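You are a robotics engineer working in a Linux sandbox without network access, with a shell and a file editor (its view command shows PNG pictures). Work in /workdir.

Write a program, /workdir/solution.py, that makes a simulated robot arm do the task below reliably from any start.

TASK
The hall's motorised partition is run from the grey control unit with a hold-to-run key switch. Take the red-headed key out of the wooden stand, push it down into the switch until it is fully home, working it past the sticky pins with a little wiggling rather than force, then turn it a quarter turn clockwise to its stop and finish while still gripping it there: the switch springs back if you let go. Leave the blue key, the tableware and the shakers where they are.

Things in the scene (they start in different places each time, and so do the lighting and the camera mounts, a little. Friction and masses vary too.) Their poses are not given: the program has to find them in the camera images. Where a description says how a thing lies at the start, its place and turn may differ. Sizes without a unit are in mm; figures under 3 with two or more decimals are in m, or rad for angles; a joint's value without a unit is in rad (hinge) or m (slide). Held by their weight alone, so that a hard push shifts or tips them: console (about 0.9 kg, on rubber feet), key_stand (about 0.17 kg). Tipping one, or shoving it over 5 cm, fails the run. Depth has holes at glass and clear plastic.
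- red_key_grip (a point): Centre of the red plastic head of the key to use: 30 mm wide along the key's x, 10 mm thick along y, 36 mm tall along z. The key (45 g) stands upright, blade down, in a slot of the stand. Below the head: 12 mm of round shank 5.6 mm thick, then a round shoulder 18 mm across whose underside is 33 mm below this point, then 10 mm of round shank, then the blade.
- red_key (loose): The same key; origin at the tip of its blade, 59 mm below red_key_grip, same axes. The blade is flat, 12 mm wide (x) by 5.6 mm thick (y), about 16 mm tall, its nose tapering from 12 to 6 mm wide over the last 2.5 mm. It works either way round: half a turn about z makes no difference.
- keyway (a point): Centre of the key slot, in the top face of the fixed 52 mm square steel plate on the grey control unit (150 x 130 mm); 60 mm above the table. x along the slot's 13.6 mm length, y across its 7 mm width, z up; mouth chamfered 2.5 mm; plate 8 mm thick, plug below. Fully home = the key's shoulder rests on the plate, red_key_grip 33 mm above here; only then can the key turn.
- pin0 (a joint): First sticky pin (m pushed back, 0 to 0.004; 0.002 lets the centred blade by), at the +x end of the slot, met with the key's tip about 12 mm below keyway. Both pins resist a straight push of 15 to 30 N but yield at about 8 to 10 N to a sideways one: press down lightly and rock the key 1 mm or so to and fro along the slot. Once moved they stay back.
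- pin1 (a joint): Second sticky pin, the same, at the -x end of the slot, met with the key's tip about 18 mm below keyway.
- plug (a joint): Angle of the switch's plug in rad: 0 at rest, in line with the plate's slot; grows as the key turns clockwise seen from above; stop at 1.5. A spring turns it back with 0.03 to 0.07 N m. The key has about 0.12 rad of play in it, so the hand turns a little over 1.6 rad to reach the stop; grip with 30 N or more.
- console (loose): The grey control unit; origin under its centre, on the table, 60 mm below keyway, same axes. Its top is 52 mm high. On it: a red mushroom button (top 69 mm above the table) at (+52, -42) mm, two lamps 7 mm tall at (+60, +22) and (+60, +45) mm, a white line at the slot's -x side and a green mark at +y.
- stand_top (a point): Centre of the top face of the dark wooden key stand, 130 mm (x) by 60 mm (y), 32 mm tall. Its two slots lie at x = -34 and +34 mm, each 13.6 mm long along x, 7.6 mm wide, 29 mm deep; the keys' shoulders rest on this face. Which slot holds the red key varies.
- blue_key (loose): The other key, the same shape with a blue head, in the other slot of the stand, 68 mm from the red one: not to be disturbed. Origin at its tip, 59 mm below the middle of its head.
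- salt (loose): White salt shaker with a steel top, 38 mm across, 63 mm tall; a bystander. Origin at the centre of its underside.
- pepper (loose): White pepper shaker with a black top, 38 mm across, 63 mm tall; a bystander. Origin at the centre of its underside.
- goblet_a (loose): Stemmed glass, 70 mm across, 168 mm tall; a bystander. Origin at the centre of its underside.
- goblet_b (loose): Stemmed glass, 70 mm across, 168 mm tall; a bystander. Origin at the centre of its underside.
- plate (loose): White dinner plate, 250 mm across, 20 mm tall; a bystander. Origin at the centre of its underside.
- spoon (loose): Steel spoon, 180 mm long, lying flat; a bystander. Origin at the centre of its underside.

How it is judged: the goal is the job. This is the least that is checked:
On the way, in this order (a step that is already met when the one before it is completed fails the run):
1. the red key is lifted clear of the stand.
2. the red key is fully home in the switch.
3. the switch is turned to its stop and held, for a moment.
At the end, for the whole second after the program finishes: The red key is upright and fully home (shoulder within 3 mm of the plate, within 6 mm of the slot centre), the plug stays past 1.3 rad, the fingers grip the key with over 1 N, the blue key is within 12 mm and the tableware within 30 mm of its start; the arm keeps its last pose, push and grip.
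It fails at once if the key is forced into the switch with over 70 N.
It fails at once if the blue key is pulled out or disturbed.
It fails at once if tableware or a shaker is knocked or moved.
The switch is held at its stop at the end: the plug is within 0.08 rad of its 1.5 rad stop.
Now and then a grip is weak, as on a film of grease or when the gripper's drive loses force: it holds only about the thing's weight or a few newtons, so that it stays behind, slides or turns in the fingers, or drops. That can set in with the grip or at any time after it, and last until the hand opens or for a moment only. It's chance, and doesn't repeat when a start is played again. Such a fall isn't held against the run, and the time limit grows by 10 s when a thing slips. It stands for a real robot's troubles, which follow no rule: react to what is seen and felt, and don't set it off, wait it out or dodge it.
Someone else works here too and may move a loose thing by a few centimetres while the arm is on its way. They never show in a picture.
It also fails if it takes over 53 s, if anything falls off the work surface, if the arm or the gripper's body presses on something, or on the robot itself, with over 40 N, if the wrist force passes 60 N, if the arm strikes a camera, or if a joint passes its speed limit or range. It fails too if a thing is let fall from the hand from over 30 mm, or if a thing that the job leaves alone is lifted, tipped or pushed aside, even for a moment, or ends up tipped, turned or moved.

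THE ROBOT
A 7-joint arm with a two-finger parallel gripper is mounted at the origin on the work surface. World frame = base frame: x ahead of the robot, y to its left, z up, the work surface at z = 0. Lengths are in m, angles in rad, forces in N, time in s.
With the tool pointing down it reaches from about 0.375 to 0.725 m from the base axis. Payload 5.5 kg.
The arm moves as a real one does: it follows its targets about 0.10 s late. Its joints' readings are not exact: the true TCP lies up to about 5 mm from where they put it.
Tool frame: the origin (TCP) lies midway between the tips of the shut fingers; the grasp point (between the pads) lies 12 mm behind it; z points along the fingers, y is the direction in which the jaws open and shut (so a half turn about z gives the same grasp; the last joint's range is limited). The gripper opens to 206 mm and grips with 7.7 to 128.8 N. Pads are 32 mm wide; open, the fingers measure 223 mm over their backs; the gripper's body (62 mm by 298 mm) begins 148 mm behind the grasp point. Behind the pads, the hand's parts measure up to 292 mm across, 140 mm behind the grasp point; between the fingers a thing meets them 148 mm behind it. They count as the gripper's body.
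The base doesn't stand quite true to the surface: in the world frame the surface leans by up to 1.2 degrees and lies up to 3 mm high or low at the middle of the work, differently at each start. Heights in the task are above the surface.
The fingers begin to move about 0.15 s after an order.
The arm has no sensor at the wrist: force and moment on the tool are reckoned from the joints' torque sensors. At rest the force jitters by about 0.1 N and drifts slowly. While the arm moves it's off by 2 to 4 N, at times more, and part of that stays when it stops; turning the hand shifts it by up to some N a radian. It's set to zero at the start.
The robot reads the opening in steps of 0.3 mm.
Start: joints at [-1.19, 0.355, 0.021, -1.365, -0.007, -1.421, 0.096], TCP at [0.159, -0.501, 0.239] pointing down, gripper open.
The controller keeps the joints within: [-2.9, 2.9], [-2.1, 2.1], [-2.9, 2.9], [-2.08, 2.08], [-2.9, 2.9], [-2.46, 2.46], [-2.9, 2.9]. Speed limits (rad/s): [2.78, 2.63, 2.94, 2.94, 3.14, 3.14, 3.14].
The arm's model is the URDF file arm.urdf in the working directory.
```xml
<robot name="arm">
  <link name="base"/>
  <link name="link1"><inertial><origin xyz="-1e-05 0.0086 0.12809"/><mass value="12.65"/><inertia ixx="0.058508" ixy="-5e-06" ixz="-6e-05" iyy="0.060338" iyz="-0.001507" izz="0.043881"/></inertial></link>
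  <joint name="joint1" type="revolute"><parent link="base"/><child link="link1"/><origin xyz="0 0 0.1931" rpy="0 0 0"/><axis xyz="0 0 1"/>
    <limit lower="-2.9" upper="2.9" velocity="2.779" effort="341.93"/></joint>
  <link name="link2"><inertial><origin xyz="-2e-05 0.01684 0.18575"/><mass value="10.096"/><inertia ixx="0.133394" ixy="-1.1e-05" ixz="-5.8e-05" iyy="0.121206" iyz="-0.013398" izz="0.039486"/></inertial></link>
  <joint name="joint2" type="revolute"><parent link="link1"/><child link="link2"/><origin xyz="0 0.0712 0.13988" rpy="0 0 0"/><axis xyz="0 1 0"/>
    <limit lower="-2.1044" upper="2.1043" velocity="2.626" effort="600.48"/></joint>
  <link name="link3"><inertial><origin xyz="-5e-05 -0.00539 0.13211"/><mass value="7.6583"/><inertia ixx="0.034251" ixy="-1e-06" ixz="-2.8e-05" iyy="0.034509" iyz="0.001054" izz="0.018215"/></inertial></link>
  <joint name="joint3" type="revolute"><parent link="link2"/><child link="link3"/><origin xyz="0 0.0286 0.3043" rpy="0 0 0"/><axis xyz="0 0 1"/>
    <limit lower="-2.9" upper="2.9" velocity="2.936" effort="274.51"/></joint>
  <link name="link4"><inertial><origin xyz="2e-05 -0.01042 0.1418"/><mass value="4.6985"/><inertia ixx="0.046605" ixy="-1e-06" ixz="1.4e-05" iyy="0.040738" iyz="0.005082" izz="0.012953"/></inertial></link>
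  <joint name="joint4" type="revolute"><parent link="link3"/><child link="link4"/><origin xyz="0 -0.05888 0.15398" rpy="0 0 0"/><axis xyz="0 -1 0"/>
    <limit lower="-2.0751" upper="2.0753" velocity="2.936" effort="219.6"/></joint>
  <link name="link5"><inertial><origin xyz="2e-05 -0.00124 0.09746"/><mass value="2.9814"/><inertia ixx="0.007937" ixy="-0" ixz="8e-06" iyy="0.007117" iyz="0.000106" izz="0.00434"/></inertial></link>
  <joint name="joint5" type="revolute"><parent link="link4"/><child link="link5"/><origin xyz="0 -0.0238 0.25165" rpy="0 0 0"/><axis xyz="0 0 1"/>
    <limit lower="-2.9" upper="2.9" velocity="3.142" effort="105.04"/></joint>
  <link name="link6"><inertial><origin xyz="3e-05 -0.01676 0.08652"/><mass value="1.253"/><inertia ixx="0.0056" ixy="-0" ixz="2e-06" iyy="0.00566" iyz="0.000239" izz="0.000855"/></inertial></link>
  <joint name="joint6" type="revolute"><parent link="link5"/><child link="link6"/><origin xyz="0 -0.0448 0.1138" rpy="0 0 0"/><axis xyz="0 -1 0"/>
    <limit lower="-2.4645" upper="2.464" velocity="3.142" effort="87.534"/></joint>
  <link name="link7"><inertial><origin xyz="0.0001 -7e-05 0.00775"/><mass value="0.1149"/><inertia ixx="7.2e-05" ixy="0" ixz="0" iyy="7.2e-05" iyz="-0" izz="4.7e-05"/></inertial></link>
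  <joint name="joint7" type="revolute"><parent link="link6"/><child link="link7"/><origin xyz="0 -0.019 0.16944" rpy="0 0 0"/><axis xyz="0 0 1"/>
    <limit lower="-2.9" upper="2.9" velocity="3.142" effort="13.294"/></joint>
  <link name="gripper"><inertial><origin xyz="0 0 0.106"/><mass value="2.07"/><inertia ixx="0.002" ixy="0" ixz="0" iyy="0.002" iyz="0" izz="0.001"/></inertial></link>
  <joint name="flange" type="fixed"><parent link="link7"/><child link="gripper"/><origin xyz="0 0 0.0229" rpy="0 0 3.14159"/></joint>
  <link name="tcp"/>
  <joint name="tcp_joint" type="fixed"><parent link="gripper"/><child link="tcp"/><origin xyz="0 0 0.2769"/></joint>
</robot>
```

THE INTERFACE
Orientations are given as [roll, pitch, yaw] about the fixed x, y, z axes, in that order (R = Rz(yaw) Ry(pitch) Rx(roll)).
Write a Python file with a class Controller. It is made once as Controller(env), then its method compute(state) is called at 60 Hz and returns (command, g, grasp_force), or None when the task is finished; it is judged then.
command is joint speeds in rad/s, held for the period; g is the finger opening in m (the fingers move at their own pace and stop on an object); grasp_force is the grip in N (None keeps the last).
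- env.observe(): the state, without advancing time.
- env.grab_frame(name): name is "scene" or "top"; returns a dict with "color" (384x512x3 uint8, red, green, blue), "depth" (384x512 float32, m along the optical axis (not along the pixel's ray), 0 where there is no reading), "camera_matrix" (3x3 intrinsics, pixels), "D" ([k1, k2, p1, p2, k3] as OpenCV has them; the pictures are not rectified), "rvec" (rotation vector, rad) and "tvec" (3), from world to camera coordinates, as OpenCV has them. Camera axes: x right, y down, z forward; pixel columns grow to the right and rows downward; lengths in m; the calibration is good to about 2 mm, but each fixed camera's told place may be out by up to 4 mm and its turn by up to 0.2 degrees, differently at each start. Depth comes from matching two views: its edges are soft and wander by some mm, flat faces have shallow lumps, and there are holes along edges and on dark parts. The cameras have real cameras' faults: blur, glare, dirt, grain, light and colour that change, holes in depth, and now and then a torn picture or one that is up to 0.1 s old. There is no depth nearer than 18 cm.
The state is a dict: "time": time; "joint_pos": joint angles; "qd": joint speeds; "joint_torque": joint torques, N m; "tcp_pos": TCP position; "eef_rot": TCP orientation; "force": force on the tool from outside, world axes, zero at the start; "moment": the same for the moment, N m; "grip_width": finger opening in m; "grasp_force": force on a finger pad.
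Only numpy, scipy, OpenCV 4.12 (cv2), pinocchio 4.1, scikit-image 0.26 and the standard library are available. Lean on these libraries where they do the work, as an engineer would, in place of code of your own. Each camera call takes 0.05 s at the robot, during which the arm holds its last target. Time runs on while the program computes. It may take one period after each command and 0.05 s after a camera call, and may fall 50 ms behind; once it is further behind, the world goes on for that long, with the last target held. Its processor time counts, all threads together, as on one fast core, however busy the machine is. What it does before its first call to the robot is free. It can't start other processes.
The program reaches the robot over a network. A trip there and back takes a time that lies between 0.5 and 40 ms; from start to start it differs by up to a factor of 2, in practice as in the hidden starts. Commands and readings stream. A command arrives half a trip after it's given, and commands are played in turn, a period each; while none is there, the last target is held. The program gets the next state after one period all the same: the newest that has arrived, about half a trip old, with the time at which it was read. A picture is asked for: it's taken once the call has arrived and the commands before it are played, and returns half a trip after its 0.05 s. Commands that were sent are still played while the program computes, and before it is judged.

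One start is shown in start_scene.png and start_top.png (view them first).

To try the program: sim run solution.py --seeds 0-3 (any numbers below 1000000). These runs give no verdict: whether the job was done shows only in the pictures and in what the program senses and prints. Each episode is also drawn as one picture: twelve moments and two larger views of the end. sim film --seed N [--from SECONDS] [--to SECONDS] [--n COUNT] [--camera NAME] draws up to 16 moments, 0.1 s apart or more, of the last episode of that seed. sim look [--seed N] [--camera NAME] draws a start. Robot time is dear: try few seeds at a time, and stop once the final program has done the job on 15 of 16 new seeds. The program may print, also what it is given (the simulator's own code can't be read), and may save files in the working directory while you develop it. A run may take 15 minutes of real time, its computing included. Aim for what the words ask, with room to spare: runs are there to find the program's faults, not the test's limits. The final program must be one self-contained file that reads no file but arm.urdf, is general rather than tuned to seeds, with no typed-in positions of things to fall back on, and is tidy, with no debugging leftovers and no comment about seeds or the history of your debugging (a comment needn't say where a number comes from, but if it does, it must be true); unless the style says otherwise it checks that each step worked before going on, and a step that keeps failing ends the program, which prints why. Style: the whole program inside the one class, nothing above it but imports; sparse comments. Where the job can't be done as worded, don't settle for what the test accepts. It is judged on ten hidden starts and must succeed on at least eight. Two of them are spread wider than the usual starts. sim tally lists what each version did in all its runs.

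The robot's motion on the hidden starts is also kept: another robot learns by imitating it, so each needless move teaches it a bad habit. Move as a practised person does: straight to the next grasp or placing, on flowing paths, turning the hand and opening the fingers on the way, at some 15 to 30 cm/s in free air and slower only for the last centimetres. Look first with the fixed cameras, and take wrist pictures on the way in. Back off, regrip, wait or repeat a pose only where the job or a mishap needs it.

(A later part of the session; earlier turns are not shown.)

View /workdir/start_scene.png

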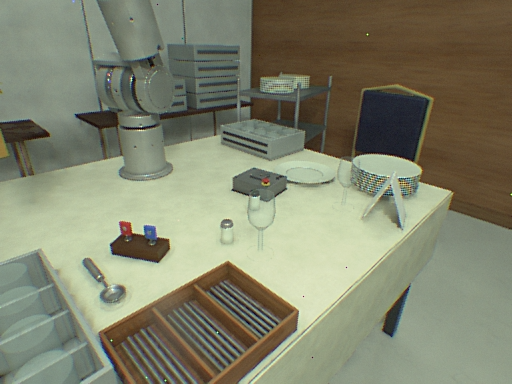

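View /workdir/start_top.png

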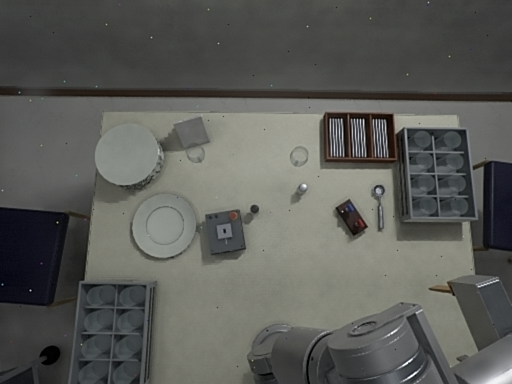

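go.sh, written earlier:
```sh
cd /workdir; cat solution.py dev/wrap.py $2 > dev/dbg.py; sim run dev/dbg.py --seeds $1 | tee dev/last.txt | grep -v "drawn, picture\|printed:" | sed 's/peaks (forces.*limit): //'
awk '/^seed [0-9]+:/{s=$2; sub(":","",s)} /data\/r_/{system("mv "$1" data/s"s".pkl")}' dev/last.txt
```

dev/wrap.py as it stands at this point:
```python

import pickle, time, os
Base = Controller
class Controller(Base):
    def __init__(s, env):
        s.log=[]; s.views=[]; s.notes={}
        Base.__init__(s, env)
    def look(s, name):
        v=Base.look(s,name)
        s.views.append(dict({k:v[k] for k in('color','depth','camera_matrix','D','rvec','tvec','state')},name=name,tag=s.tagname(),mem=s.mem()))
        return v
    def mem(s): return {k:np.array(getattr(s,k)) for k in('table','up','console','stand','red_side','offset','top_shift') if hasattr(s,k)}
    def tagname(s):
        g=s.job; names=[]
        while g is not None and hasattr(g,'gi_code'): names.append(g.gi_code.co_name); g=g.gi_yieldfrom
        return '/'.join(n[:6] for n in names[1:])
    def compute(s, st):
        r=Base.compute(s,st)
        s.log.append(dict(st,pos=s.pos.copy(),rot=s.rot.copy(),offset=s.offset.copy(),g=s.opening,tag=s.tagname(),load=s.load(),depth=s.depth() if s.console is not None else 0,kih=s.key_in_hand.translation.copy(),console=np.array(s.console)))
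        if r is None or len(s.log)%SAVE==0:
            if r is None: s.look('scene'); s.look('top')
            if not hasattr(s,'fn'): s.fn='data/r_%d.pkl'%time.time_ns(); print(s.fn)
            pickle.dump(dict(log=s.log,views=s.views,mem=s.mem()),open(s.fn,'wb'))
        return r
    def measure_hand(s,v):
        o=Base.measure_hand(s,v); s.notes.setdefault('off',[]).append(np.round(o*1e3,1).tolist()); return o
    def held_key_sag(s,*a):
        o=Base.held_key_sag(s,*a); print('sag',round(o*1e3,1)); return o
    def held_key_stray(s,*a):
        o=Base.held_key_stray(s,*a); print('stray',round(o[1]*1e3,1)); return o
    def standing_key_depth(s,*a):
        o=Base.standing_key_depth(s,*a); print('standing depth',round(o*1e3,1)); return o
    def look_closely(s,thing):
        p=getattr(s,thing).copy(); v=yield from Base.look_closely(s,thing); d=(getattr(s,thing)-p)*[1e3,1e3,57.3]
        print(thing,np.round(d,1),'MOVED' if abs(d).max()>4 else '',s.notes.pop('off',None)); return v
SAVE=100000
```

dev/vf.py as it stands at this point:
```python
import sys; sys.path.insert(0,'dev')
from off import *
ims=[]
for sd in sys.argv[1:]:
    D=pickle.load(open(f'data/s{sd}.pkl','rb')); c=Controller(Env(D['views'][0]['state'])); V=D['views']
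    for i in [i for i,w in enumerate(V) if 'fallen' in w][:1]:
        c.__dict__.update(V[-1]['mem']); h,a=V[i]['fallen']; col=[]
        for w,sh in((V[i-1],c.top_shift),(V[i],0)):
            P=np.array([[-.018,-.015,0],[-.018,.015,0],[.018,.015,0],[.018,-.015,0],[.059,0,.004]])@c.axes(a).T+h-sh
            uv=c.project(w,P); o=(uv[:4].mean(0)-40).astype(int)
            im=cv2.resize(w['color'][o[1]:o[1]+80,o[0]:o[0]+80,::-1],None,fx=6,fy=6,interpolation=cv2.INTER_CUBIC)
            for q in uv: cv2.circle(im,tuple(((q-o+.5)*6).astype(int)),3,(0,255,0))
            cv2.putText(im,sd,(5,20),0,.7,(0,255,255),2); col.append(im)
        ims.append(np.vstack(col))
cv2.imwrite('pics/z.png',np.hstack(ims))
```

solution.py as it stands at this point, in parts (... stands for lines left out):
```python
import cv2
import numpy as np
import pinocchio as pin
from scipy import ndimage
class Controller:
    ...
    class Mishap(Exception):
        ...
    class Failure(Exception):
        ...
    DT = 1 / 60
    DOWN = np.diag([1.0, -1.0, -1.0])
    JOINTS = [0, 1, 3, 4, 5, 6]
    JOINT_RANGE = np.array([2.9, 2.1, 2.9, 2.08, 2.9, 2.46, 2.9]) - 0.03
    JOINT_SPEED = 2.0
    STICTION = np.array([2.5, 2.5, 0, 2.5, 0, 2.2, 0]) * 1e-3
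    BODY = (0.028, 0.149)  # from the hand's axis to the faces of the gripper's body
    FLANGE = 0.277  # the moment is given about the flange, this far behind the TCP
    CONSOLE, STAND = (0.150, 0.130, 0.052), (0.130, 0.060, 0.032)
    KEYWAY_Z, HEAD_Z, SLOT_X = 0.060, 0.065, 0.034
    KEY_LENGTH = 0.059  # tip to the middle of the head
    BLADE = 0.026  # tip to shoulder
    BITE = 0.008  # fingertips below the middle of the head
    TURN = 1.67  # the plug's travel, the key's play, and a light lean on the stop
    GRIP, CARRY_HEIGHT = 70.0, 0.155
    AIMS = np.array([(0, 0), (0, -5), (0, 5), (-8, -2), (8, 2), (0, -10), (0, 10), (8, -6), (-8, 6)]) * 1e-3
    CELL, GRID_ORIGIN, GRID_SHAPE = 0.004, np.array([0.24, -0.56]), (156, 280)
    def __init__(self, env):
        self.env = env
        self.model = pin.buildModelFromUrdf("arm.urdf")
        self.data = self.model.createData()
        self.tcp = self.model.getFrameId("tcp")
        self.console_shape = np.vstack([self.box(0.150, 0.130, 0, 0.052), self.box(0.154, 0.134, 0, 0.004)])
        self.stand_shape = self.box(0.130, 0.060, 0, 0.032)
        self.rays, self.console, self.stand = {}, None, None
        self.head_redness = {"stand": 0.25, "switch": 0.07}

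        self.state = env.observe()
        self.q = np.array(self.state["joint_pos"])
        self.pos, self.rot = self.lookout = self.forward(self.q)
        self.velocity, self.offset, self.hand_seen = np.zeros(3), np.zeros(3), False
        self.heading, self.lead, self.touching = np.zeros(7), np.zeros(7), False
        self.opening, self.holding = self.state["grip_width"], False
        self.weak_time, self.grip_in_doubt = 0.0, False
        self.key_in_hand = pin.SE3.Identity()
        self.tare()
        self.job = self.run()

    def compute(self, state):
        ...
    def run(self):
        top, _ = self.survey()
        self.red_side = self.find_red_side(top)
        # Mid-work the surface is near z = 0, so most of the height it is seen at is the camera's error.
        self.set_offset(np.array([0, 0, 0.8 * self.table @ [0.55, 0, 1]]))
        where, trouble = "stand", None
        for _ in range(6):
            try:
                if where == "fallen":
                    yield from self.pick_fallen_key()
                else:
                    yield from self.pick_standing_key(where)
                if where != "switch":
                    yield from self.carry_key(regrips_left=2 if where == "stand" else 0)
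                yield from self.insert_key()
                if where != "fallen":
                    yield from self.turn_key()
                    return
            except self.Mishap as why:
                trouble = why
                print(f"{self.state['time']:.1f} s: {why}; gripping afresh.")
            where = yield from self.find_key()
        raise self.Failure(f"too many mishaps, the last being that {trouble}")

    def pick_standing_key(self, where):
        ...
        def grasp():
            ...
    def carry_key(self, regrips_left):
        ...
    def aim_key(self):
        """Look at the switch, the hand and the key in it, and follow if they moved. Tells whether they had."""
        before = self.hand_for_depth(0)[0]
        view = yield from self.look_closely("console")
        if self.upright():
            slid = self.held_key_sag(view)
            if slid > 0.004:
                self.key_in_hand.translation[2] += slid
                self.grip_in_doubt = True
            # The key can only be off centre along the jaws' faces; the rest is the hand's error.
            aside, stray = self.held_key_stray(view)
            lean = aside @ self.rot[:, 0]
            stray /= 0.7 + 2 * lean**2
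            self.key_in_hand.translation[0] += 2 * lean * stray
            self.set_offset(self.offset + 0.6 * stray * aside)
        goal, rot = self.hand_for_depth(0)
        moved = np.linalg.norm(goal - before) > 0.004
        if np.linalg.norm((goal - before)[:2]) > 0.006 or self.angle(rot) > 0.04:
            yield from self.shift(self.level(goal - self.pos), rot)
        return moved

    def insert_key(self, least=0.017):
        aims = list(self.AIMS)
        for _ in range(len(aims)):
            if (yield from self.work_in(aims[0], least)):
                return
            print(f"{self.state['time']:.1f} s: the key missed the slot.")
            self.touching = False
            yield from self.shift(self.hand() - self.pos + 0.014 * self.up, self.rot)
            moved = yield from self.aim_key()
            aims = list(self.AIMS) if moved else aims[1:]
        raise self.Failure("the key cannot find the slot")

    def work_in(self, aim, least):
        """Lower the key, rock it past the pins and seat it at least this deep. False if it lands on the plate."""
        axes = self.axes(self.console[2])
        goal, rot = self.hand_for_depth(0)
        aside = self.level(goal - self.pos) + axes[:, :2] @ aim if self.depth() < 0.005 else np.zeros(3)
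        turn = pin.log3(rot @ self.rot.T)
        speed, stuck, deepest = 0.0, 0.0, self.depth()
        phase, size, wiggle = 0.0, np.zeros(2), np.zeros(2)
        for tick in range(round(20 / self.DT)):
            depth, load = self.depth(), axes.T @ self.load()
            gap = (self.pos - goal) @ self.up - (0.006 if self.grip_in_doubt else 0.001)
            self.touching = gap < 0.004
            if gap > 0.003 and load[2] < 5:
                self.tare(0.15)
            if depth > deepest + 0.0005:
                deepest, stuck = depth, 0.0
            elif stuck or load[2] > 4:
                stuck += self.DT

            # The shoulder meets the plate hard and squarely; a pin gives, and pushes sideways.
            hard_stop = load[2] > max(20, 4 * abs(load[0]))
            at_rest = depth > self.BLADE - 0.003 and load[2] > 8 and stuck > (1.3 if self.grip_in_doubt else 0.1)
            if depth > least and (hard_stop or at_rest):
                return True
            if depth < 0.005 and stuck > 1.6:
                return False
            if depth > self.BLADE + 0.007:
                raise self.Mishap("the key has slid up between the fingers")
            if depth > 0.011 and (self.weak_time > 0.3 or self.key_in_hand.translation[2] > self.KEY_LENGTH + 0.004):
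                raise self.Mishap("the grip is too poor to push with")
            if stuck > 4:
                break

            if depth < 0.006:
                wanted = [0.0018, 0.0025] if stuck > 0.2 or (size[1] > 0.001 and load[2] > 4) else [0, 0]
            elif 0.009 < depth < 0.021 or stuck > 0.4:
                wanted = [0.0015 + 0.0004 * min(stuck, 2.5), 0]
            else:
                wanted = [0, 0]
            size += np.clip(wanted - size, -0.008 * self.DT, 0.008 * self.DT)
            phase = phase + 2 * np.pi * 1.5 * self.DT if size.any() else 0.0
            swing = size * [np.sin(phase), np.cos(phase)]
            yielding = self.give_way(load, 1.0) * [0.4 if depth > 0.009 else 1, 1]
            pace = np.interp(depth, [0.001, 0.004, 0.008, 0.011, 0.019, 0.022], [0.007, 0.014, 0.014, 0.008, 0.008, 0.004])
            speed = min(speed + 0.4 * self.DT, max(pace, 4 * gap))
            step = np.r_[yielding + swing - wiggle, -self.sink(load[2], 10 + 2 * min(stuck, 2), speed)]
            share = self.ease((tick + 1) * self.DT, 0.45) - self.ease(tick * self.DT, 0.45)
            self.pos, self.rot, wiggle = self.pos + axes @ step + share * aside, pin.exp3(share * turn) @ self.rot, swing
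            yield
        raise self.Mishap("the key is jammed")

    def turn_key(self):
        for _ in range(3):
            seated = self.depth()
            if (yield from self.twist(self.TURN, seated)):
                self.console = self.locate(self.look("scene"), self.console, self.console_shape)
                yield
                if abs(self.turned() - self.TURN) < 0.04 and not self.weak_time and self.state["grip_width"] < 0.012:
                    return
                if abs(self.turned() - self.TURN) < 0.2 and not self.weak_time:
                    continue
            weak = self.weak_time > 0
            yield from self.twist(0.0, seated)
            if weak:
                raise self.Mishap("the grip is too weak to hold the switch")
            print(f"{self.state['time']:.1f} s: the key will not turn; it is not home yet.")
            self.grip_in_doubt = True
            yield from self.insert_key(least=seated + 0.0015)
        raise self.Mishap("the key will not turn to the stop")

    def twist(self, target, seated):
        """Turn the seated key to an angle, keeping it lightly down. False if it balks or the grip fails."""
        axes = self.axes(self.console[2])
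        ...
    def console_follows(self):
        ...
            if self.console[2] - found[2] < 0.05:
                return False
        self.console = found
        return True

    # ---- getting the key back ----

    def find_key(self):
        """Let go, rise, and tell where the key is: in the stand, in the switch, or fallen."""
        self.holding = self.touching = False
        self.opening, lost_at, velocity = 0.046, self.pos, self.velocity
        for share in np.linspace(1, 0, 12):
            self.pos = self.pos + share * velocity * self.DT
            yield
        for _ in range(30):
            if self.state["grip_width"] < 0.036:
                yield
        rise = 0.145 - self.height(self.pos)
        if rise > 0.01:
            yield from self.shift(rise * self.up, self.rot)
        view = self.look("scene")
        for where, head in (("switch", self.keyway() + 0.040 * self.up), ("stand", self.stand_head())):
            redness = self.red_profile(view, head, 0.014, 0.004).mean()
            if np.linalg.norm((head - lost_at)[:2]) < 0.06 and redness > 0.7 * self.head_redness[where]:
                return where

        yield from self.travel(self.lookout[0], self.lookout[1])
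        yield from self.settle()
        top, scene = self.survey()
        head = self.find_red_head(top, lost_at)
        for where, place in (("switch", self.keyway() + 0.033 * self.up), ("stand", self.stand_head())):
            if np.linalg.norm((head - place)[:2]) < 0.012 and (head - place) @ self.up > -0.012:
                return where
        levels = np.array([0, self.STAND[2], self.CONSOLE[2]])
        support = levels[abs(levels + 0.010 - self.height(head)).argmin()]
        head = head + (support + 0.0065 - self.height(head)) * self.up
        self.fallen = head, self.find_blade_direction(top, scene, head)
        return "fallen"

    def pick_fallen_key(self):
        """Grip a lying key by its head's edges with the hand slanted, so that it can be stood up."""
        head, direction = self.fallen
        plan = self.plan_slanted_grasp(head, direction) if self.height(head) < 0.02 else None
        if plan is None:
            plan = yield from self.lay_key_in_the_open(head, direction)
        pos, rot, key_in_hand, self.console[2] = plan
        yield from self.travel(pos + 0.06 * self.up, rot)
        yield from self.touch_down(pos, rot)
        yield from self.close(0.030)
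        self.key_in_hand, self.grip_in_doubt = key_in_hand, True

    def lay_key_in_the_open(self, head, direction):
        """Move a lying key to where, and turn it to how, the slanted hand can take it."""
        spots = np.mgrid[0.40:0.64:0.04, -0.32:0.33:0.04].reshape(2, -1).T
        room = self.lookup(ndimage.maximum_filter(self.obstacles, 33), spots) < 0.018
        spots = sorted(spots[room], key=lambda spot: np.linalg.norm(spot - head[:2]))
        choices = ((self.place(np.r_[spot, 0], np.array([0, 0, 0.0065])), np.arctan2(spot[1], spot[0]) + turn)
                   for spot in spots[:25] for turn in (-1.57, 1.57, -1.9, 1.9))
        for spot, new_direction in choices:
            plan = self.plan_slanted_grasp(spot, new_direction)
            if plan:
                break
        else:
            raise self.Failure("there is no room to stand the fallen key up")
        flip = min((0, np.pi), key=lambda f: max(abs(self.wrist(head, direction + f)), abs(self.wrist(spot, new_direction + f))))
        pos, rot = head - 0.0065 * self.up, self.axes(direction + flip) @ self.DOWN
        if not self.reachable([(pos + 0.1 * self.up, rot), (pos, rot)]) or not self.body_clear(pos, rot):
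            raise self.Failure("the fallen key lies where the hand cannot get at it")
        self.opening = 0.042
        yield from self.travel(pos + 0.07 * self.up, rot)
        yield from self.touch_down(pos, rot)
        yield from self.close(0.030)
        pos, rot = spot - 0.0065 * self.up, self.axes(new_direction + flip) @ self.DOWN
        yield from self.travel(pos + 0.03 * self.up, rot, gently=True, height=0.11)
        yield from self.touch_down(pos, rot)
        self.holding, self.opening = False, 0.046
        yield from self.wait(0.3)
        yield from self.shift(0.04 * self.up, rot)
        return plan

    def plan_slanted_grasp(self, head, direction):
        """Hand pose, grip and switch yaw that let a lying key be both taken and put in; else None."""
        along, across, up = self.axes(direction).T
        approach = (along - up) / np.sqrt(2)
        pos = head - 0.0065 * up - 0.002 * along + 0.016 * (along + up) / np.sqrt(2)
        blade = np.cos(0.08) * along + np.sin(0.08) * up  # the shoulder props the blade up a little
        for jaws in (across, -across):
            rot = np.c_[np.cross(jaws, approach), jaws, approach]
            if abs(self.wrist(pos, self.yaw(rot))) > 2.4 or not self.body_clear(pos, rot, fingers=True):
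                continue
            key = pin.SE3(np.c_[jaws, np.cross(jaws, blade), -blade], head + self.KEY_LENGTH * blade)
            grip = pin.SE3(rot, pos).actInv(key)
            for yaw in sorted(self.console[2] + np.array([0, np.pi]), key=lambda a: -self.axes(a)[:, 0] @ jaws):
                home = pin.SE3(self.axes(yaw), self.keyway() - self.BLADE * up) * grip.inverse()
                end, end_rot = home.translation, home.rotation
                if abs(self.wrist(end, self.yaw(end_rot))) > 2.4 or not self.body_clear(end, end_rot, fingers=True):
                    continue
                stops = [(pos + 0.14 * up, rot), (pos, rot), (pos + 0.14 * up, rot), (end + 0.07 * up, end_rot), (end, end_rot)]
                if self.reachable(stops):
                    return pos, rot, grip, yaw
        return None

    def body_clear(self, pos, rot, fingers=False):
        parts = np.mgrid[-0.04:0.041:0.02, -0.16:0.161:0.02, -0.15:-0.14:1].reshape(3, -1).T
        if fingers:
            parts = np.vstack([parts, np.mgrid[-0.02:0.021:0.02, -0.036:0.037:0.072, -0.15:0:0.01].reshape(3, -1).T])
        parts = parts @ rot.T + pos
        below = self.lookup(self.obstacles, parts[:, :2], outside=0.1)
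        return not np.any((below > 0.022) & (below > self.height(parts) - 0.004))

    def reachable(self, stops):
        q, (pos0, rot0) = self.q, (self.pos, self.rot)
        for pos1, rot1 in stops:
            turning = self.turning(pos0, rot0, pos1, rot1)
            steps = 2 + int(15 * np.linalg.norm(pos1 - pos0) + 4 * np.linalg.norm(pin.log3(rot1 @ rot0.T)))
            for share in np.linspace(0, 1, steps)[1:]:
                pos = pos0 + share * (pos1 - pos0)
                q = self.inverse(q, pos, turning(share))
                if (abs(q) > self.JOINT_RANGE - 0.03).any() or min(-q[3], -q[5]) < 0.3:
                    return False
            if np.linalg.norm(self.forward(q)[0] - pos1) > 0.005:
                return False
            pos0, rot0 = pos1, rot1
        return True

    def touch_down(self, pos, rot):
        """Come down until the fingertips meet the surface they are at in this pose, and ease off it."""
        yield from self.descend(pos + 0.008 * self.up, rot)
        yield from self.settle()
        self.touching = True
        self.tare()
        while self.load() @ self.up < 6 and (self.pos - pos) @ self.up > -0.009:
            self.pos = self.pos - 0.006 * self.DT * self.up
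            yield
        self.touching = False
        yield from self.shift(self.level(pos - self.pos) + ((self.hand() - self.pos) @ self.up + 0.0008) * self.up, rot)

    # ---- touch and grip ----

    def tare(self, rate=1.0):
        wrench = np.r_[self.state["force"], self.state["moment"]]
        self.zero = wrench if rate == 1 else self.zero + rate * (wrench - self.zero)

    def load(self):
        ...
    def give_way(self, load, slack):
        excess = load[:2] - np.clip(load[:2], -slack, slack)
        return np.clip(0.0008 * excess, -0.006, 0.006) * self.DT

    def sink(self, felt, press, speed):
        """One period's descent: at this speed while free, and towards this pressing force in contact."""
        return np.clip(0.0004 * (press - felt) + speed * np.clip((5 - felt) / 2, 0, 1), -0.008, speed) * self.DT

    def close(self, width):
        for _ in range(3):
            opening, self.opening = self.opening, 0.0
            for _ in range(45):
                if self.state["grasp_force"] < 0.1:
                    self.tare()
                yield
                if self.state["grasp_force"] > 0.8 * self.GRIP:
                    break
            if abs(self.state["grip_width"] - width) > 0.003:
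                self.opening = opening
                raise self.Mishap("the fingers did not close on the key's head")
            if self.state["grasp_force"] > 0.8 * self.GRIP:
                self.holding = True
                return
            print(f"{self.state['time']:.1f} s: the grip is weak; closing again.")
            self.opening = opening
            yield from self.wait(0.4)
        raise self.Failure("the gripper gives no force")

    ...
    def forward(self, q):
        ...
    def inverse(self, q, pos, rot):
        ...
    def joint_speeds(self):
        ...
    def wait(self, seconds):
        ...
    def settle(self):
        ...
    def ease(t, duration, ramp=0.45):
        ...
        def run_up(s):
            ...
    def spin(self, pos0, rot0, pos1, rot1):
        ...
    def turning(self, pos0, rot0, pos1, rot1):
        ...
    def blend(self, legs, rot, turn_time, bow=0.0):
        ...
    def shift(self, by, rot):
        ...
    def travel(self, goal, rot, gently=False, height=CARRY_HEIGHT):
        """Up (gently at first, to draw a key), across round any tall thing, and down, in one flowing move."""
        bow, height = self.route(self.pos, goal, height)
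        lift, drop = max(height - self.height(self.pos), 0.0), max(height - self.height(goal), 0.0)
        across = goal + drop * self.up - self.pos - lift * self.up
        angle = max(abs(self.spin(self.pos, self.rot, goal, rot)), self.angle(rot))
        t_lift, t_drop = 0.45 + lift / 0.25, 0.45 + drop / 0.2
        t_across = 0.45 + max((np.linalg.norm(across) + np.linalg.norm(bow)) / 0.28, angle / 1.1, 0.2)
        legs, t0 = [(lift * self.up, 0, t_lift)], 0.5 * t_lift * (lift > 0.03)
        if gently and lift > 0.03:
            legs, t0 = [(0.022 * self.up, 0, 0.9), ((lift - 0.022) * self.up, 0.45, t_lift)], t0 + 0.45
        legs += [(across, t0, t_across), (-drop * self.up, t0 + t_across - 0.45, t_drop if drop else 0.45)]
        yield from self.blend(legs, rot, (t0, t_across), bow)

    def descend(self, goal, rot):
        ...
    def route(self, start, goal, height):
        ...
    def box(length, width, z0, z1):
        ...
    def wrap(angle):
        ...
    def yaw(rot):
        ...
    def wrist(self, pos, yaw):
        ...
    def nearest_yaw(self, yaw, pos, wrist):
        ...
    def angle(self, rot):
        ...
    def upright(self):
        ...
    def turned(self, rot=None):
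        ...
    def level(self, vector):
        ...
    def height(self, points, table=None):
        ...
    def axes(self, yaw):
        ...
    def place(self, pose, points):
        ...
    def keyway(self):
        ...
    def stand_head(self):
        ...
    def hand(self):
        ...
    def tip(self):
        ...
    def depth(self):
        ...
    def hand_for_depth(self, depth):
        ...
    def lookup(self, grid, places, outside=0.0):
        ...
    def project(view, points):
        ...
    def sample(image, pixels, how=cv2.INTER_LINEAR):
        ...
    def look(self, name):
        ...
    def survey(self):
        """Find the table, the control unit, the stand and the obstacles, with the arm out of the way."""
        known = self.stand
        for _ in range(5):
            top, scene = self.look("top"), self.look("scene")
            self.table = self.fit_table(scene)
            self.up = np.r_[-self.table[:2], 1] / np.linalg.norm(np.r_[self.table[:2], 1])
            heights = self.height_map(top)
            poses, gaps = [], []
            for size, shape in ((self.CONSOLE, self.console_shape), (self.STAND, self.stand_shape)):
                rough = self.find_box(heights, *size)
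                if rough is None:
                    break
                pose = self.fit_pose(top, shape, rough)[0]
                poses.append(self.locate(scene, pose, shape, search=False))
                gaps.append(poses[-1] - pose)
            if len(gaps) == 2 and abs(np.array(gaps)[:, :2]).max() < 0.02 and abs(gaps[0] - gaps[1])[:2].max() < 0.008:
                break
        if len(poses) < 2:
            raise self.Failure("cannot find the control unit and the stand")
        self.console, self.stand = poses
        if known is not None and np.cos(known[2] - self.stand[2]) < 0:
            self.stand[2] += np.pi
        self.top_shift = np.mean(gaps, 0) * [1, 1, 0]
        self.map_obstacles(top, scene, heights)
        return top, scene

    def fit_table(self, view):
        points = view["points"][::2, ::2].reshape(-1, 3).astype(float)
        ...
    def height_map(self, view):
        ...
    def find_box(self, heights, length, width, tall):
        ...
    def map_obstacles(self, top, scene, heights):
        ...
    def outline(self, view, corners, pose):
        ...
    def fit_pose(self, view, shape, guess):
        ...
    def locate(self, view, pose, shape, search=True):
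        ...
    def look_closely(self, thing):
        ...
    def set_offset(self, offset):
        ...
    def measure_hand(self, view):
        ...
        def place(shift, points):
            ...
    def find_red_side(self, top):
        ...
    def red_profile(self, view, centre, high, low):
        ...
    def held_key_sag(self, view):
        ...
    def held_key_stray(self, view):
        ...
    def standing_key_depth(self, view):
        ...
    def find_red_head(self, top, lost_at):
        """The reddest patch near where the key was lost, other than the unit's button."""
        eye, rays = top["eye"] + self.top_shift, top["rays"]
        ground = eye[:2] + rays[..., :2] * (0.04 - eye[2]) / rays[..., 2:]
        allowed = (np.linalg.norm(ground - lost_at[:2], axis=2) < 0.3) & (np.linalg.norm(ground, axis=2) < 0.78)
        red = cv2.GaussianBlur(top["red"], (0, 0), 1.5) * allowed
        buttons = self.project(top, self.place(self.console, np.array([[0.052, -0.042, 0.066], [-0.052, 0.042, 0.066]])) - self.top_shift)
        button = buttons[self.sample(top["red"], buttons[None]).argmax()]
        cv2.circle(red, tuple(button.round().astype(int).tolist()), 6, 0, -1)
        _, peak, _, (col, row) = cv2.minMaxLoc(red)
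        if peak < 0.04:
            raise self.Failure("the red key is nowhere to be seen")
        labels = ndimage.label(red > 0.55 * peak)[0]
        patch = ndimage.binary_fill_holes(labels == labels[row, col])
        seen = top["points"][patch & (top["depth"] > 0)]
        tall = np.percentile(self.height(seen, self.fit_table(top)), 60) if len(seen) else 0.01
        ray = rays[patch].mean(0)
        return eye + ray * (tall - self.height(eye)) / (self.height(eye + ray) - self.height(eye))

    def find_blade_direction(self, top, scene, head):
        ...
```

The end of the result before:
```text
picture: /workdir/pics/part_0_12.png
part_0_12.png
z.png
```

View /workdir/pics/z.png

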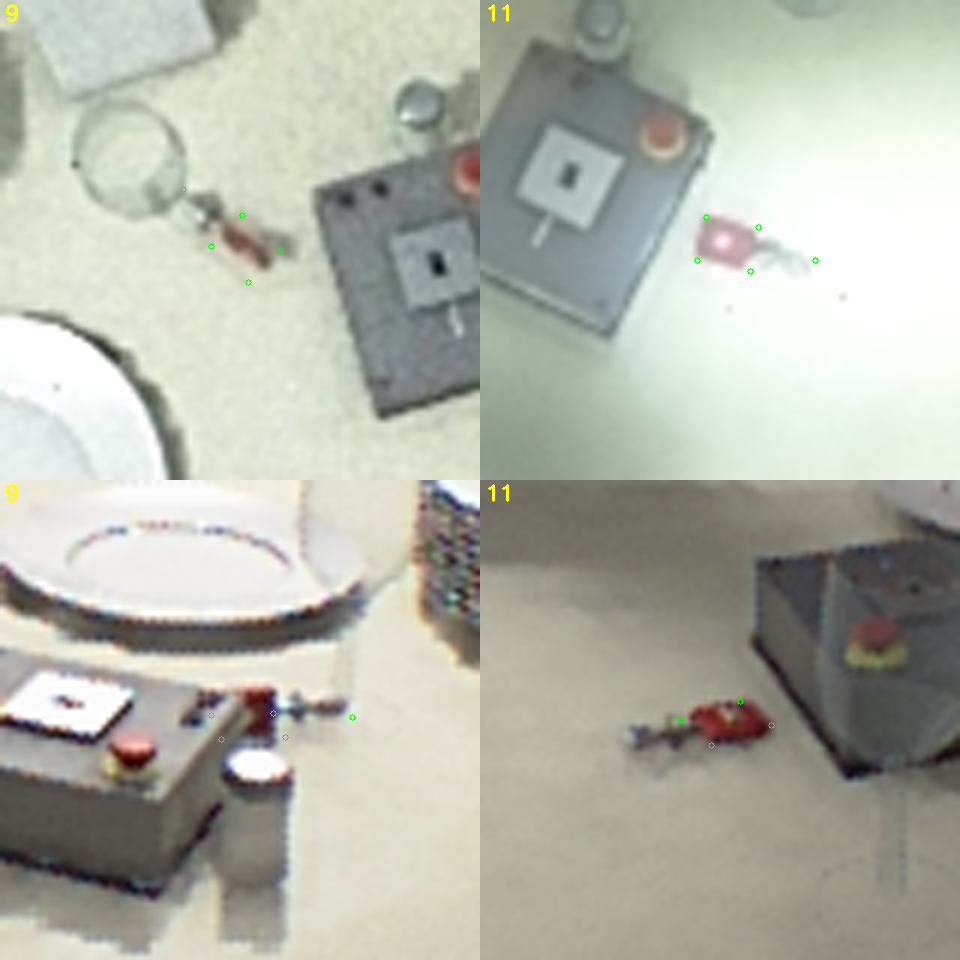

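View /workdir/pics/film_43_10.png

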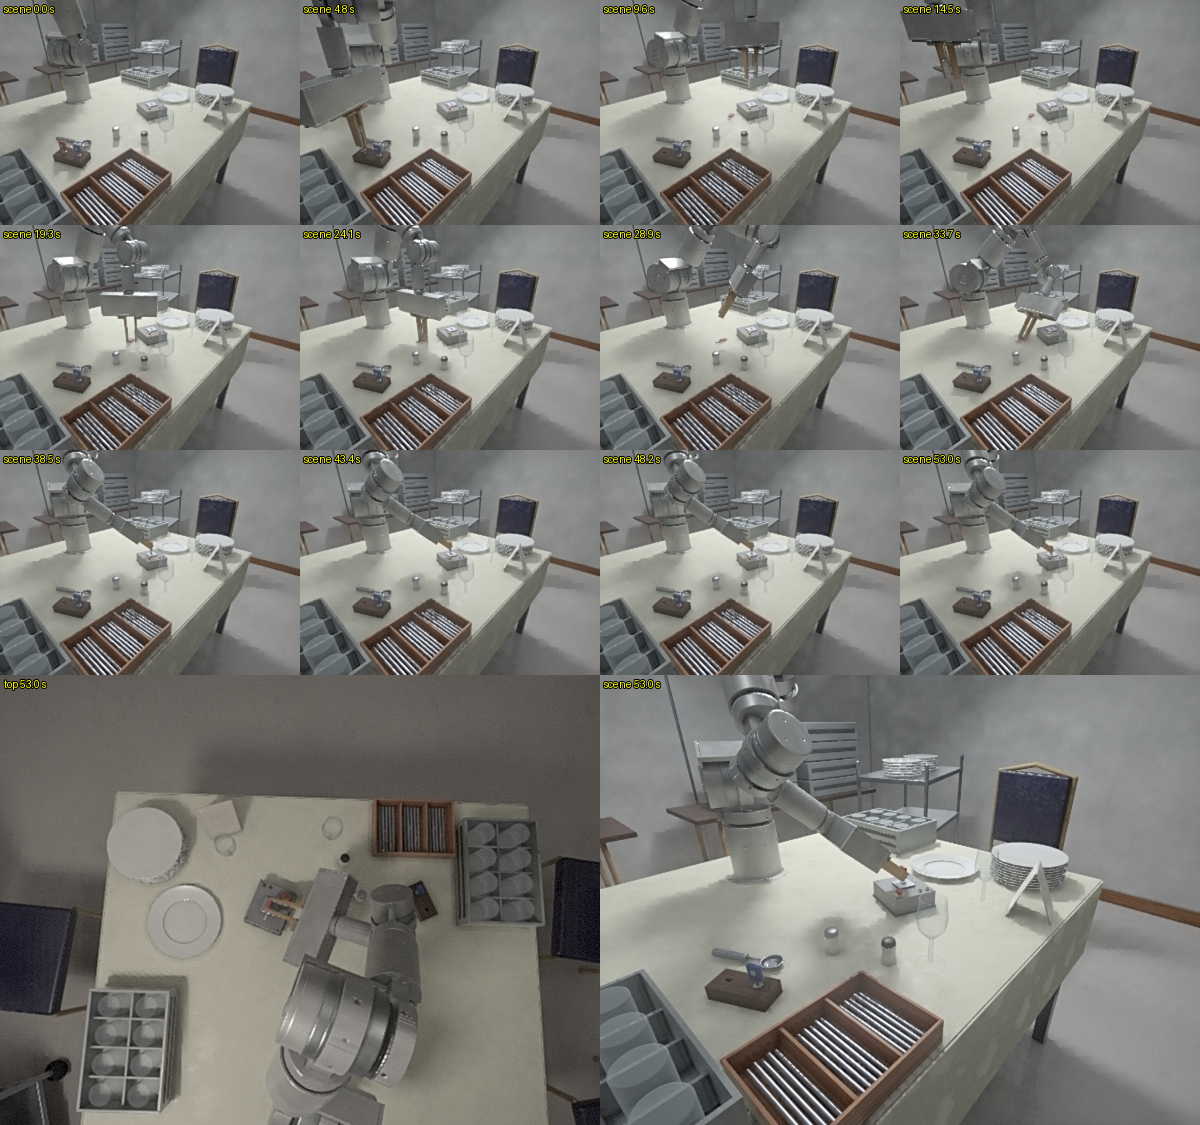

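```bash
cd /workdir; python - <<'E'
exec(open('dev/ed.py').read())
a=s.index("    def find_key"); b=s.index("    def reachable")
s=s[:a]+'''    def find_key(self):
        """Let go, and tell where the key is: in the stand, in the switch, or fallen."""
        self.holding = self.touching = False
        self.opening, lost_at, velocity = 0.046, self.pos, self.velocity * [1, 1, self.velocity[2] > 0]
        for share in np.linspace(1, 0, 12):
            self.pos = self.pos + share * velocity * self.DT * (np.linalg.norm(velocity) > 0.04)
            yield
        for _ in range(30):
            if self.state["grip_width"] < 0.040:
                yield
        places = {"switch": self.keyway() + 0.040 * self.up, "stand": self.stand_head()}
        for where, head in places.items():
            if np.linalg.norm((head - lost_at)[:2]) < 0.03:
                rise = self.height(head) + 0.045 - self.height(self.pos)
                if rise > 0.005:
                    yield from self.shift(rise * self.up, self.rot)
                yield from self.settle()
                if self.red_profile(self.look("scene"), head, 0.014, 0.004).mean() > 0.7 * self.head_redness[where]:
                    return where

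        bearing = np.arctan2(lost_at[1], lost_at[0])
        for swing in (0.7, 1.3):
            aside = bearing + (swing if bearing < -0.15 else -swing)
            yield from self.travel(np.array([0.44 * np.cos(aside), 0.44 * np.sin(aside), 0.17]), self.axes(aside) @ self.DOWN)
            top, scene = self.look("top"), self.look("scene")
            head = self.find_red_head(top, lost_at)
            if head is not None:
                break
        else:
            raise self.Failure("the red key is nowhere to be seen")
        for where, place in places.items():
            if np.linalg.norm((head - place)[:2]) < 0.012 and (head - place) @ self.up > -0.02:
                return where
        support = 0.0
        for pose, size in ((self.stand, self.STAND), (self.console, self.CONSOLE)):
            if (abs((head - self.place(pose, np.zeros(3))) @ self.axes(pose[2]))[:2] < np.array(size[:2]) / 2).all():
                support = size[2]
        below = head + (support - self.height(head)) * self.up
        self.fallen = below, self.find_blade_direction(top, scene, head), self.height(head) - support > 0.017
        return "fallen"

    def pick_fallen_key(self):
        """Grip a lying key by its head's edges with the hand slanted, so that it can be stood up."""
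        spot, direction, maybe_on_edge = self.fallen
        plan = None if maybe_on_edge or self.height(spot) > 0.01 else self.plan_slanted_grasp(spot, direction)
        height = self.CARRY_HEIGHT
        if plan is None:
            plan, height = (yield from self.lay_key_in_the_open(spot, direction)), 0.05
        pos, rot, key_in_hand, self.console[2] = plan
        yield from self.travel(pos + 0.02 * self.up, rot, height=height)
        yield from self.touch_down(pos)
        yield from self.close(0.030)
        self.key_in_hand, self.grip_in_doubt = key_in_hand, True

    def lay_key_in_the_open(self, spot, direction):
        """Move a lying key to a place and a direction in which the slanted hand can take it."""
        new_spot, new_direction, plan = self.choose_open_spot(spot, direction)
        for lean, jaws in [(lean, jaws) for lean in (0, 0.2, -0.2, 0.4, -0.4) for jaws in (1, -1)]:
            stops = [self.lying_grasp(p + 0.003 * self.up, d, lean, jaws) for p, d in ((spot, direction), (new_spot, new_direction))]
            if all(self.hand_fits(*stop, fingers=False) for stop in stops) and self.reachable(stops):
                break
        else:
            raise self.Failure("the fallen key lies where the hand cannot get at it")
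        (pos, rot), (new_pos, new_rot) = stops
        self.opening = 0.044
        yield from self.travel(pos + 0.03 * self.up, rot)
        yield from self.descend(pos, rot)
        yield from self.close(0.030, 0.010)
        on_edge = self.state["grip_width"] < 0.02
        across = self.axes(new_direction)[:, 1]
        yield from self.travel(new_pos + 0.002 * self.up - on_edge * 0.018 * across, new_rot, height=0.11)
        self.holding, self.opening = False, 0.056
        yield from self.wait(0.3)
        if on_edge:
            yield from self.shift(0.018 * self.up + 0.018 * across, new_rot)
            yield from self.shift(0.016 * across, new_rot)  # a fingertip tips it over flat
        return plan

    def choose_open_spot(self, spot, direction):
        spots = np.mgrid[0.38:0.66:0.03, -0.33:0.34:0.03].reshape(2, -1).T
        spots = spots[self.lookup(ndimage.maximum_filter(self.obstacles, 31), spots) < 0.018]
        options = [(place, self.console[2] + side + skew, abs(skew)) for place in spots
                   for side in (-np.pi / 2, np.pi / 2) for skew in (0, -0.45, 0.45)]
        options.sort(key=lambda o: 8 * np.linalg.norm(o[0] - spot[:2]) + abs(self.wrap(o[1] - direction)) + o[2])
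        for place, new_direction, _ in options[:300]:
            new_spot = self.place(np.r_[place, 0], np.zeros(3))
            if self.hand_fits(*self.lying_grasp(new_spot, new_direction, 0, None)):
                plan = self.plan_slanted_grasp(new_spot, new_direction)
                if plan:
                    return new_spot, new_direction, plan
        raise self.Failure("there is no room to stand the fallen key up")

    def lying_grasp(self, spot, direction, lean, jaws):
        """Hand pose with the fingertips down on this spot, slanting by `lean` towards the key's blade."""
        along, across, up = self.axes(direction).T
        approach = np.sin(lean) * along - np.cos(lean) * up
        across = across * (jaws or (1 if abs(self.wrist(spot, direction)) > np.pi / 2 else -1))
        pos = spot + 0.016 * abs(np.sin(lean)) * up + 0.012 * lean * along
        return pos, np.c_[np.cross(across, approach), across, approach]

    def plan_slanted_grasp(self, spot, direction):
        """Hand pose, grip and switch yaw that let a lying key be both taken and put in; else None."""
        along, _, up = self.axes(direction).T
        if not 0.42 < np.linalg.norm((spot - 0.33 * along)[:2]) < 0.82:  # where the wrist would be
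            return None
        blade = np.cos(0.08) * along + np.sin(0.08) * up  # the shoulder props the blade up a little
        for jaws in (1, -1):
            pos, rot = self.lying_grasp(spot + 0.001 * up, direction, np.pi / 4, jaws)
            if not self.hand_fits(pos, rot):
                continue
            key = pin.SE3(np.c_[rot[:, 1], np.cross(rot[:, 1], blade), -blade], spot + 0.0065 * up + self.KEY_LENGTH * blade)
            grip = pin.SE3(rot, pos).actInv(key)
            for yaw in sorted(self.console[2] + np.array([0, np.pi]), key=lambda a: -self.axes(a)[:, 0] @ rot[:, 1]):
                entered = pin.SE3(self.axes(yaw), self.keyway() - 0.015 * up) * grip.inverse()
                end, end_rot = entered.translation, entered.rotation
                stops = [(pos + 0.14 * up, rot), (pos, rot), (pos + 0.14 * up, rot), (end + 0.06 * up, end_rot), (end, end_rot)]
                if self.hand_fits(end, end_rot) and self.reachable(stops):
                    return pos, rot, grip, yaw
        return None

    def hand_fits(self, pos, rot, fingers=True):
        parts = np.mgrid[-0.034:0.035:0.017, -0.152:0.153:0.019, -0.155:-0.15:1].reshape(3, -1).T
        if fingers:
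            parts = np.vstack([parts, np.mgrid[-0.02:0.021:0.02, -0.04:0.041:0.08, -0.15:0:0.01].reshape(3, -1).T])
        parts = parts @ rot.T + pos
        below = self.lookup(self.obstacles, parts[:, :2], outside=0.1)
        return abs(self.wrist(pos, self.yaw(rot))) < 2.5 and not np.any((below > 0.018) & (below > self.height(parts) - 0.004))

'''+s[b:]
a=s.index("    def touch_down"); b=s.index("    # ---- touch and grip")
s=s[:a]+'''    def touch_down(self, pos):
        """Come down until the fingertips meet the table, about at this place, and ease off it."""
        self.tare()
        while self.load() @ self.up < 6 and (gap := (self.pos - pos) @ self.up) > -0.008:
            self.touching = gap < 0.008
            if not self.touching:
                self.tare(0.15)
            self.pos = self.pos - np.clip(4 * (gap - 0.004), 0.006, 0.03) * self.DT * self.up
            yield
        self.touching = False
        yield from self.shift(((self.hand() - self.pos) @ self.up + 0.001) * self.up, self.rot)

'''+s[b:]
rep("def close(self, width):","def close(self, *widths):")
rep('''abs(self.state["grip_width"] - width) > 0.003:''','''min(abs(self.state["grip_width"] - width) for width in widths) > 0.003:''')
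rep("angle / 1.1, 0.2)","angle / 1.5, 0.2)")
rep("self.pos, self.rot = self.lookout = self.forward","self.pos, self.rot = self.forward")
rep('''        known = self.stand
''',''); rep('''        if known is not None and np.cos(known[2] - self.stand[2]) < 0:
            self.stand[2] += np.pi
''','')
rep('''        self.map_obstacles(top, scene, heights)
        return top, scene
''','''        self.map_obstacles(top, scene, heights)
        self.red_side = self.find_red_side(top)
        # Mid-work the surface is near z = 0, so most of the height it is seen at is the camera's error.
        self.set_offset(np.array([0, 0, 0.8 * self.table @ [0.55, 0, 1]]))
''')
a=s.index("        top, _ = self.survey()"); b=s.index("        where, trouble")
s=s[:a]+"        self.survey()\n"+s[b:]
rep("the stand and the obstacles, with the arm out of the way.","the stand, the red key and the obstacles.")
rep('''(np.linalg.norm(ground, axis=2) < 0.78)
        red = cv2.GaussianBlur(top["red"], (0, 0), 1.5) * allowed''','''(np.linalg.norm(ground, axis=2) < 0.78)
        arm = cv2.dilate(((top["depth"] > 0) & (top["points"][..., 2] > 0.13)).astype(np.uint8), np.ones((11, 11)))
        red = cv2.GaussianBlur(top["red"], (0, 0), 1.5) * allowed * (1 - arm)
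        red = red - cv2.morphologyEx(red, cv2.MORPH_OPEN, np.ones((13, 13)))''')
rep('''        if peak < 0.04:
            raise self.Failure("the red key is nowhere to be seen")
''','''        if peak < 0.07:
            return None
''')
rep('''"""The reddest patch near''','''"""The reddest small patch near''')
# slanted insertion and quicker pecks
rep('''            if depth < 0.005 and stuck > 1.6:
''','''            if depth > 0.013 and not self.upright():
                return True
            if depth < 0.005 and stuck > 1.4:
''')
rep("gap = (self.pos - goal) @ self.up - (0.006 if self.grip_in_doubt else 0.001)","gap = (self.pos - goal) @ self.up - margin")
rep("def work_in(self, aim, least):","def work_in(self, aim, least, margin):")
rep('''        aims = list(self.AIMS)
        for _ in range(len(aims)):
            if (yield from self.work_in(aims[0], least)):
                return
''','''        aims, margin = list(self.AIMS), 0.006 if self.grip_in_doubt else 0.001
        for _ in range(len(aims)):
            if (yield from self.work_in(aims[0], least, margin)):
                return
''')
rep('''            self.touching = False
            yield from self.shift(self.hand() - self.pos + 0.014 * self.up, self.rot)
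''','''            self.touching, margin = False, max(-self.depth(), -0.002)
            yield from self.shift(self.hand() - self.pos + (0.014 if self.upright() else 0.008) * self.up, self.rot)
''')
rep('''"""Lower the key, rock it past the pins and seat it at least this deep. False if it lands on the plate."""''','''"""Lower the key, slowly from `margin` above the plate, rock it past the pins and seat it `least` deep or more.

        False if it lands on the plate. A slanted hand only stands it in the slot.
        """''')
rep('''                self.grip_in_doubt = True
            # The key can only be off centre along the jaws' faces; the rest is the hand's error.
            aside, stray = self.held_key_stray(view)
            lean = aside @ self.rot[:, 0]
            stray /= 0.7 + 2 * lean**2
            self.key_in_hand.translation[0] += 2 * lean * stray
            self.set_offset(self.offset + 0.6 * stray * aside)
''','''                self.grip_in_doubt = True
        # The key can be off centre only along the jaws' faces; the rest is the hand's error.
        aside, stray = self.held_key_stray(view)
        sliding = self.level(self.rot[:, 0]) / np.linalg.norm(self.level(self.rot[:, 0]))
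        stray /= 0.7 + 2 * (aside @ sliding) ** 2
        self.key_in_hand.translation += 2 * (aside @ sliding) * stray * self.rot.T @ sliding
        self.set_offset(self.offset + 0.6 * stray * aside)
''')
save()
s=open('/workdir/dev/wrap.py').read()
s=s.replace("        r=Base.compute(s,st)\n","        r=Base.compute(s,st)\n        if st['time']>(LIMIT if 'LIMIT' in globals() else 999): r=None; print('dev timeout')\n")
open('/workdir/dev/wrap.py','w').write(s)
E
echo "LIMIT=52" >> dev/drop.py; sed -i 's/h,a=V/h,a,_=V/' dev/vf.py
cat > dev/tl.py <<'E'
import sys,pickle
for sd in sys.argv[1:]:
    L=pickle.load(open(f'data/s{sd}.pkl','rb'))['log']; print(sd,*['%.1f %s;'%(b['time'],b['tag']) for a,b in zip(L,L[1:]) if a['tag']!=b['tag']])
E
bash dev/go.sh 9-12 dev/drop.py; python dev/tl.py 9 10 11 12
```

```text
seed 9: ran (18.61 s, 0.23 s of it while the program computed)
  {'wrist_N': 32.35, 'joint_speed': 0.35}
    stand [-0.1  0.  -0. ]  [[0.7, 4.6, 1.3]]
    forced drop 0.97
    console [ 0.3 -0.3  0. ]  [[-1.5, 3.4, 1.4]]
    sag 0.0
    stray 0.0
    7.7 s: the key has left the fingers; gripping afresh.
    console [-0.1 -0.1 -0. ]  [[-1.2, 4.5, 1.3]]
    standing depth 17.5
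    Done: the key is home and held at the stop.
    data/r_1799222655411292549.pkl
seed 10: ran (20.29 s, 0.23 s of it while the program computed)
  {'wrist_N': 37.46, 'joint_speed': 0.48}
    stand [ 0.1  0.1 -0. ]  [[6.3, 6.0, 0.9]]
    forced drop 0.97
    console [ 0.3 -0.4 -0.2]  [[4.7, 4.8, 1.0]]
    sag 0.0
    stray -0.0
    7.9 s: the key has left the fingers; gripping afresh.
    console [-0.1 -0.   0.1]  [[5.1, 5.3, 1.0]]
    standing depth 18.0
    Done: the key is home and held at the stop.
    data/r_1799222657170361857.pkl
seed 11: stopped at 34.84 s: the force at the wrist passed 60 N (34.84 s, 0.22 s of it while the program computed)
  {'wrist_N': 63.2, 'joint_speed': 0.64}
    stand [ 0.2 -0.1  0. ]  [[6.7, 0.2, 0.8]]
    forced drop 0.7
    6.9 s: the key has left the fingers; gripping afresh.
    fallen [553.  38.  -0.] 258 t 9.3333
    console [ 0.6 -0.  -0.1]  None
    stray 0.0
    28.9 s: the key is jammed; gripping afresh.
    fallen [551. 194.  50.] 30 t 31.9667
    34.8 s: the fingers came down on something; gripping afresh.
seed 12: ran (40.04 s, 0.84 s of it while the program computed)
  {'wrist_N': 30.94, 'joint_speed': 0.64}
    stand [-1.1 -7.1 -8.2] MOVED [[7.7, 4.0, -3.3], [7.3, 4.1, -3.8]]
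    forced drop 0.46
    7.7 s: the key has left the fingers; gripping afresh.
    fallen [460.  13.  -3.] 315 t 10.0
    console [ 0.2 -0.  -0. ]  None
    stray -7.1
    console [ 0.  -0.2 -0.1]  [[6.7, 3.4, -3.8]]
    standing depth 16.5
    Done: the key is home and held at the stop.
    data/r_1799222678092621472.pkl
4 run
9 3.3 pick_s/look_c/look_c/settle; 3.4 pick_s/descen; 4.3 pick_s/close; 4.6 carry_; 7.4 carry_/aim_ke/look_c/look_c/settle; 7.5 insert/work_i; 7.7 find_k; 8.1 find_k/shift/blend; 8.5 find_k/settle; 8.6 pick_s/look_c/look_c/settle; 8.7 pick_s/descen; 9.6 pick_s/close; 9.9 insert/work_i; 14.7 turn_k/twist; 17.0 turn_k; 17.1 ;
10 3.0 pick_s/look_c/look_c/settle; 3.0 pick_s/descen; 4.0 pick_s/close; 4.3 carry_; 7.6 carry_/aim_ke/look_c/look_c/settle; 7.7 insert/work_i; 7.9 find_k; 8.2 find_k/shift/blend; 8.7 find_k/settle; 8.7 pick_s/look_c/look_c/settle; 8.8 pick_s/descen; 9.7 pick_s/close; 10.0 insert/work_i; 15.1 turn_k/twist; 18.7 turn_k; 18.8 ;
11 2.8 pick_s/look_c/look_c/settle; 2.9 pick_s/descen; 3.9 pick_s/close; 4.2 carry_; 6.9 find_k; 7.2 find_k/travel/blend; 10.6 find_k/settle; 10.7 ;
12 3.9 pick_s/look_c/look_c/settle; 4.0 pick_s/look_c/look_c; 4.0 pick_s/descen; 5.1 pick_s/close; 5.5 carry_; 7.7 find_k; 8.1 find_k/settle; 8.1 find_k/travel/blend; 9.9 pick_f/pick_f/lay_ke/travel/blend; 13.0 pick_f/pick_f/lay_ke/descen; 13.7 pick_f/pick_f/lay_ke/close; 13.9 pick_f/pick_f/lay_ke/travel/blend; 15.8 pick_f/pick_f/lay_ke/wait; 16.1 pick_f/pick_f/travel/blend; 17.5 pick_f/pick_f/touch_; 19.6 pick_f/pick_f/touch_/shift/blend; 20.0 pick_f/pick_f/close; 20.3 carry_; 22.9 carry_/aim_ke/look_c/look_c/settle; 23.1 insert/work_i; 26.4 find_k; 26.6 find_k/shift/blend; 27.3 find_k/settle; 27.4 pick_s/travel/blend; 29.2 pick_s/look_c/look_c/settle; 29.5 pick_s/descen; 30.4 pick_s/close; 30.7 insert/work_i; 35.2 turn_k/twist; 38.4 turn_k; 38.5 ;
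```

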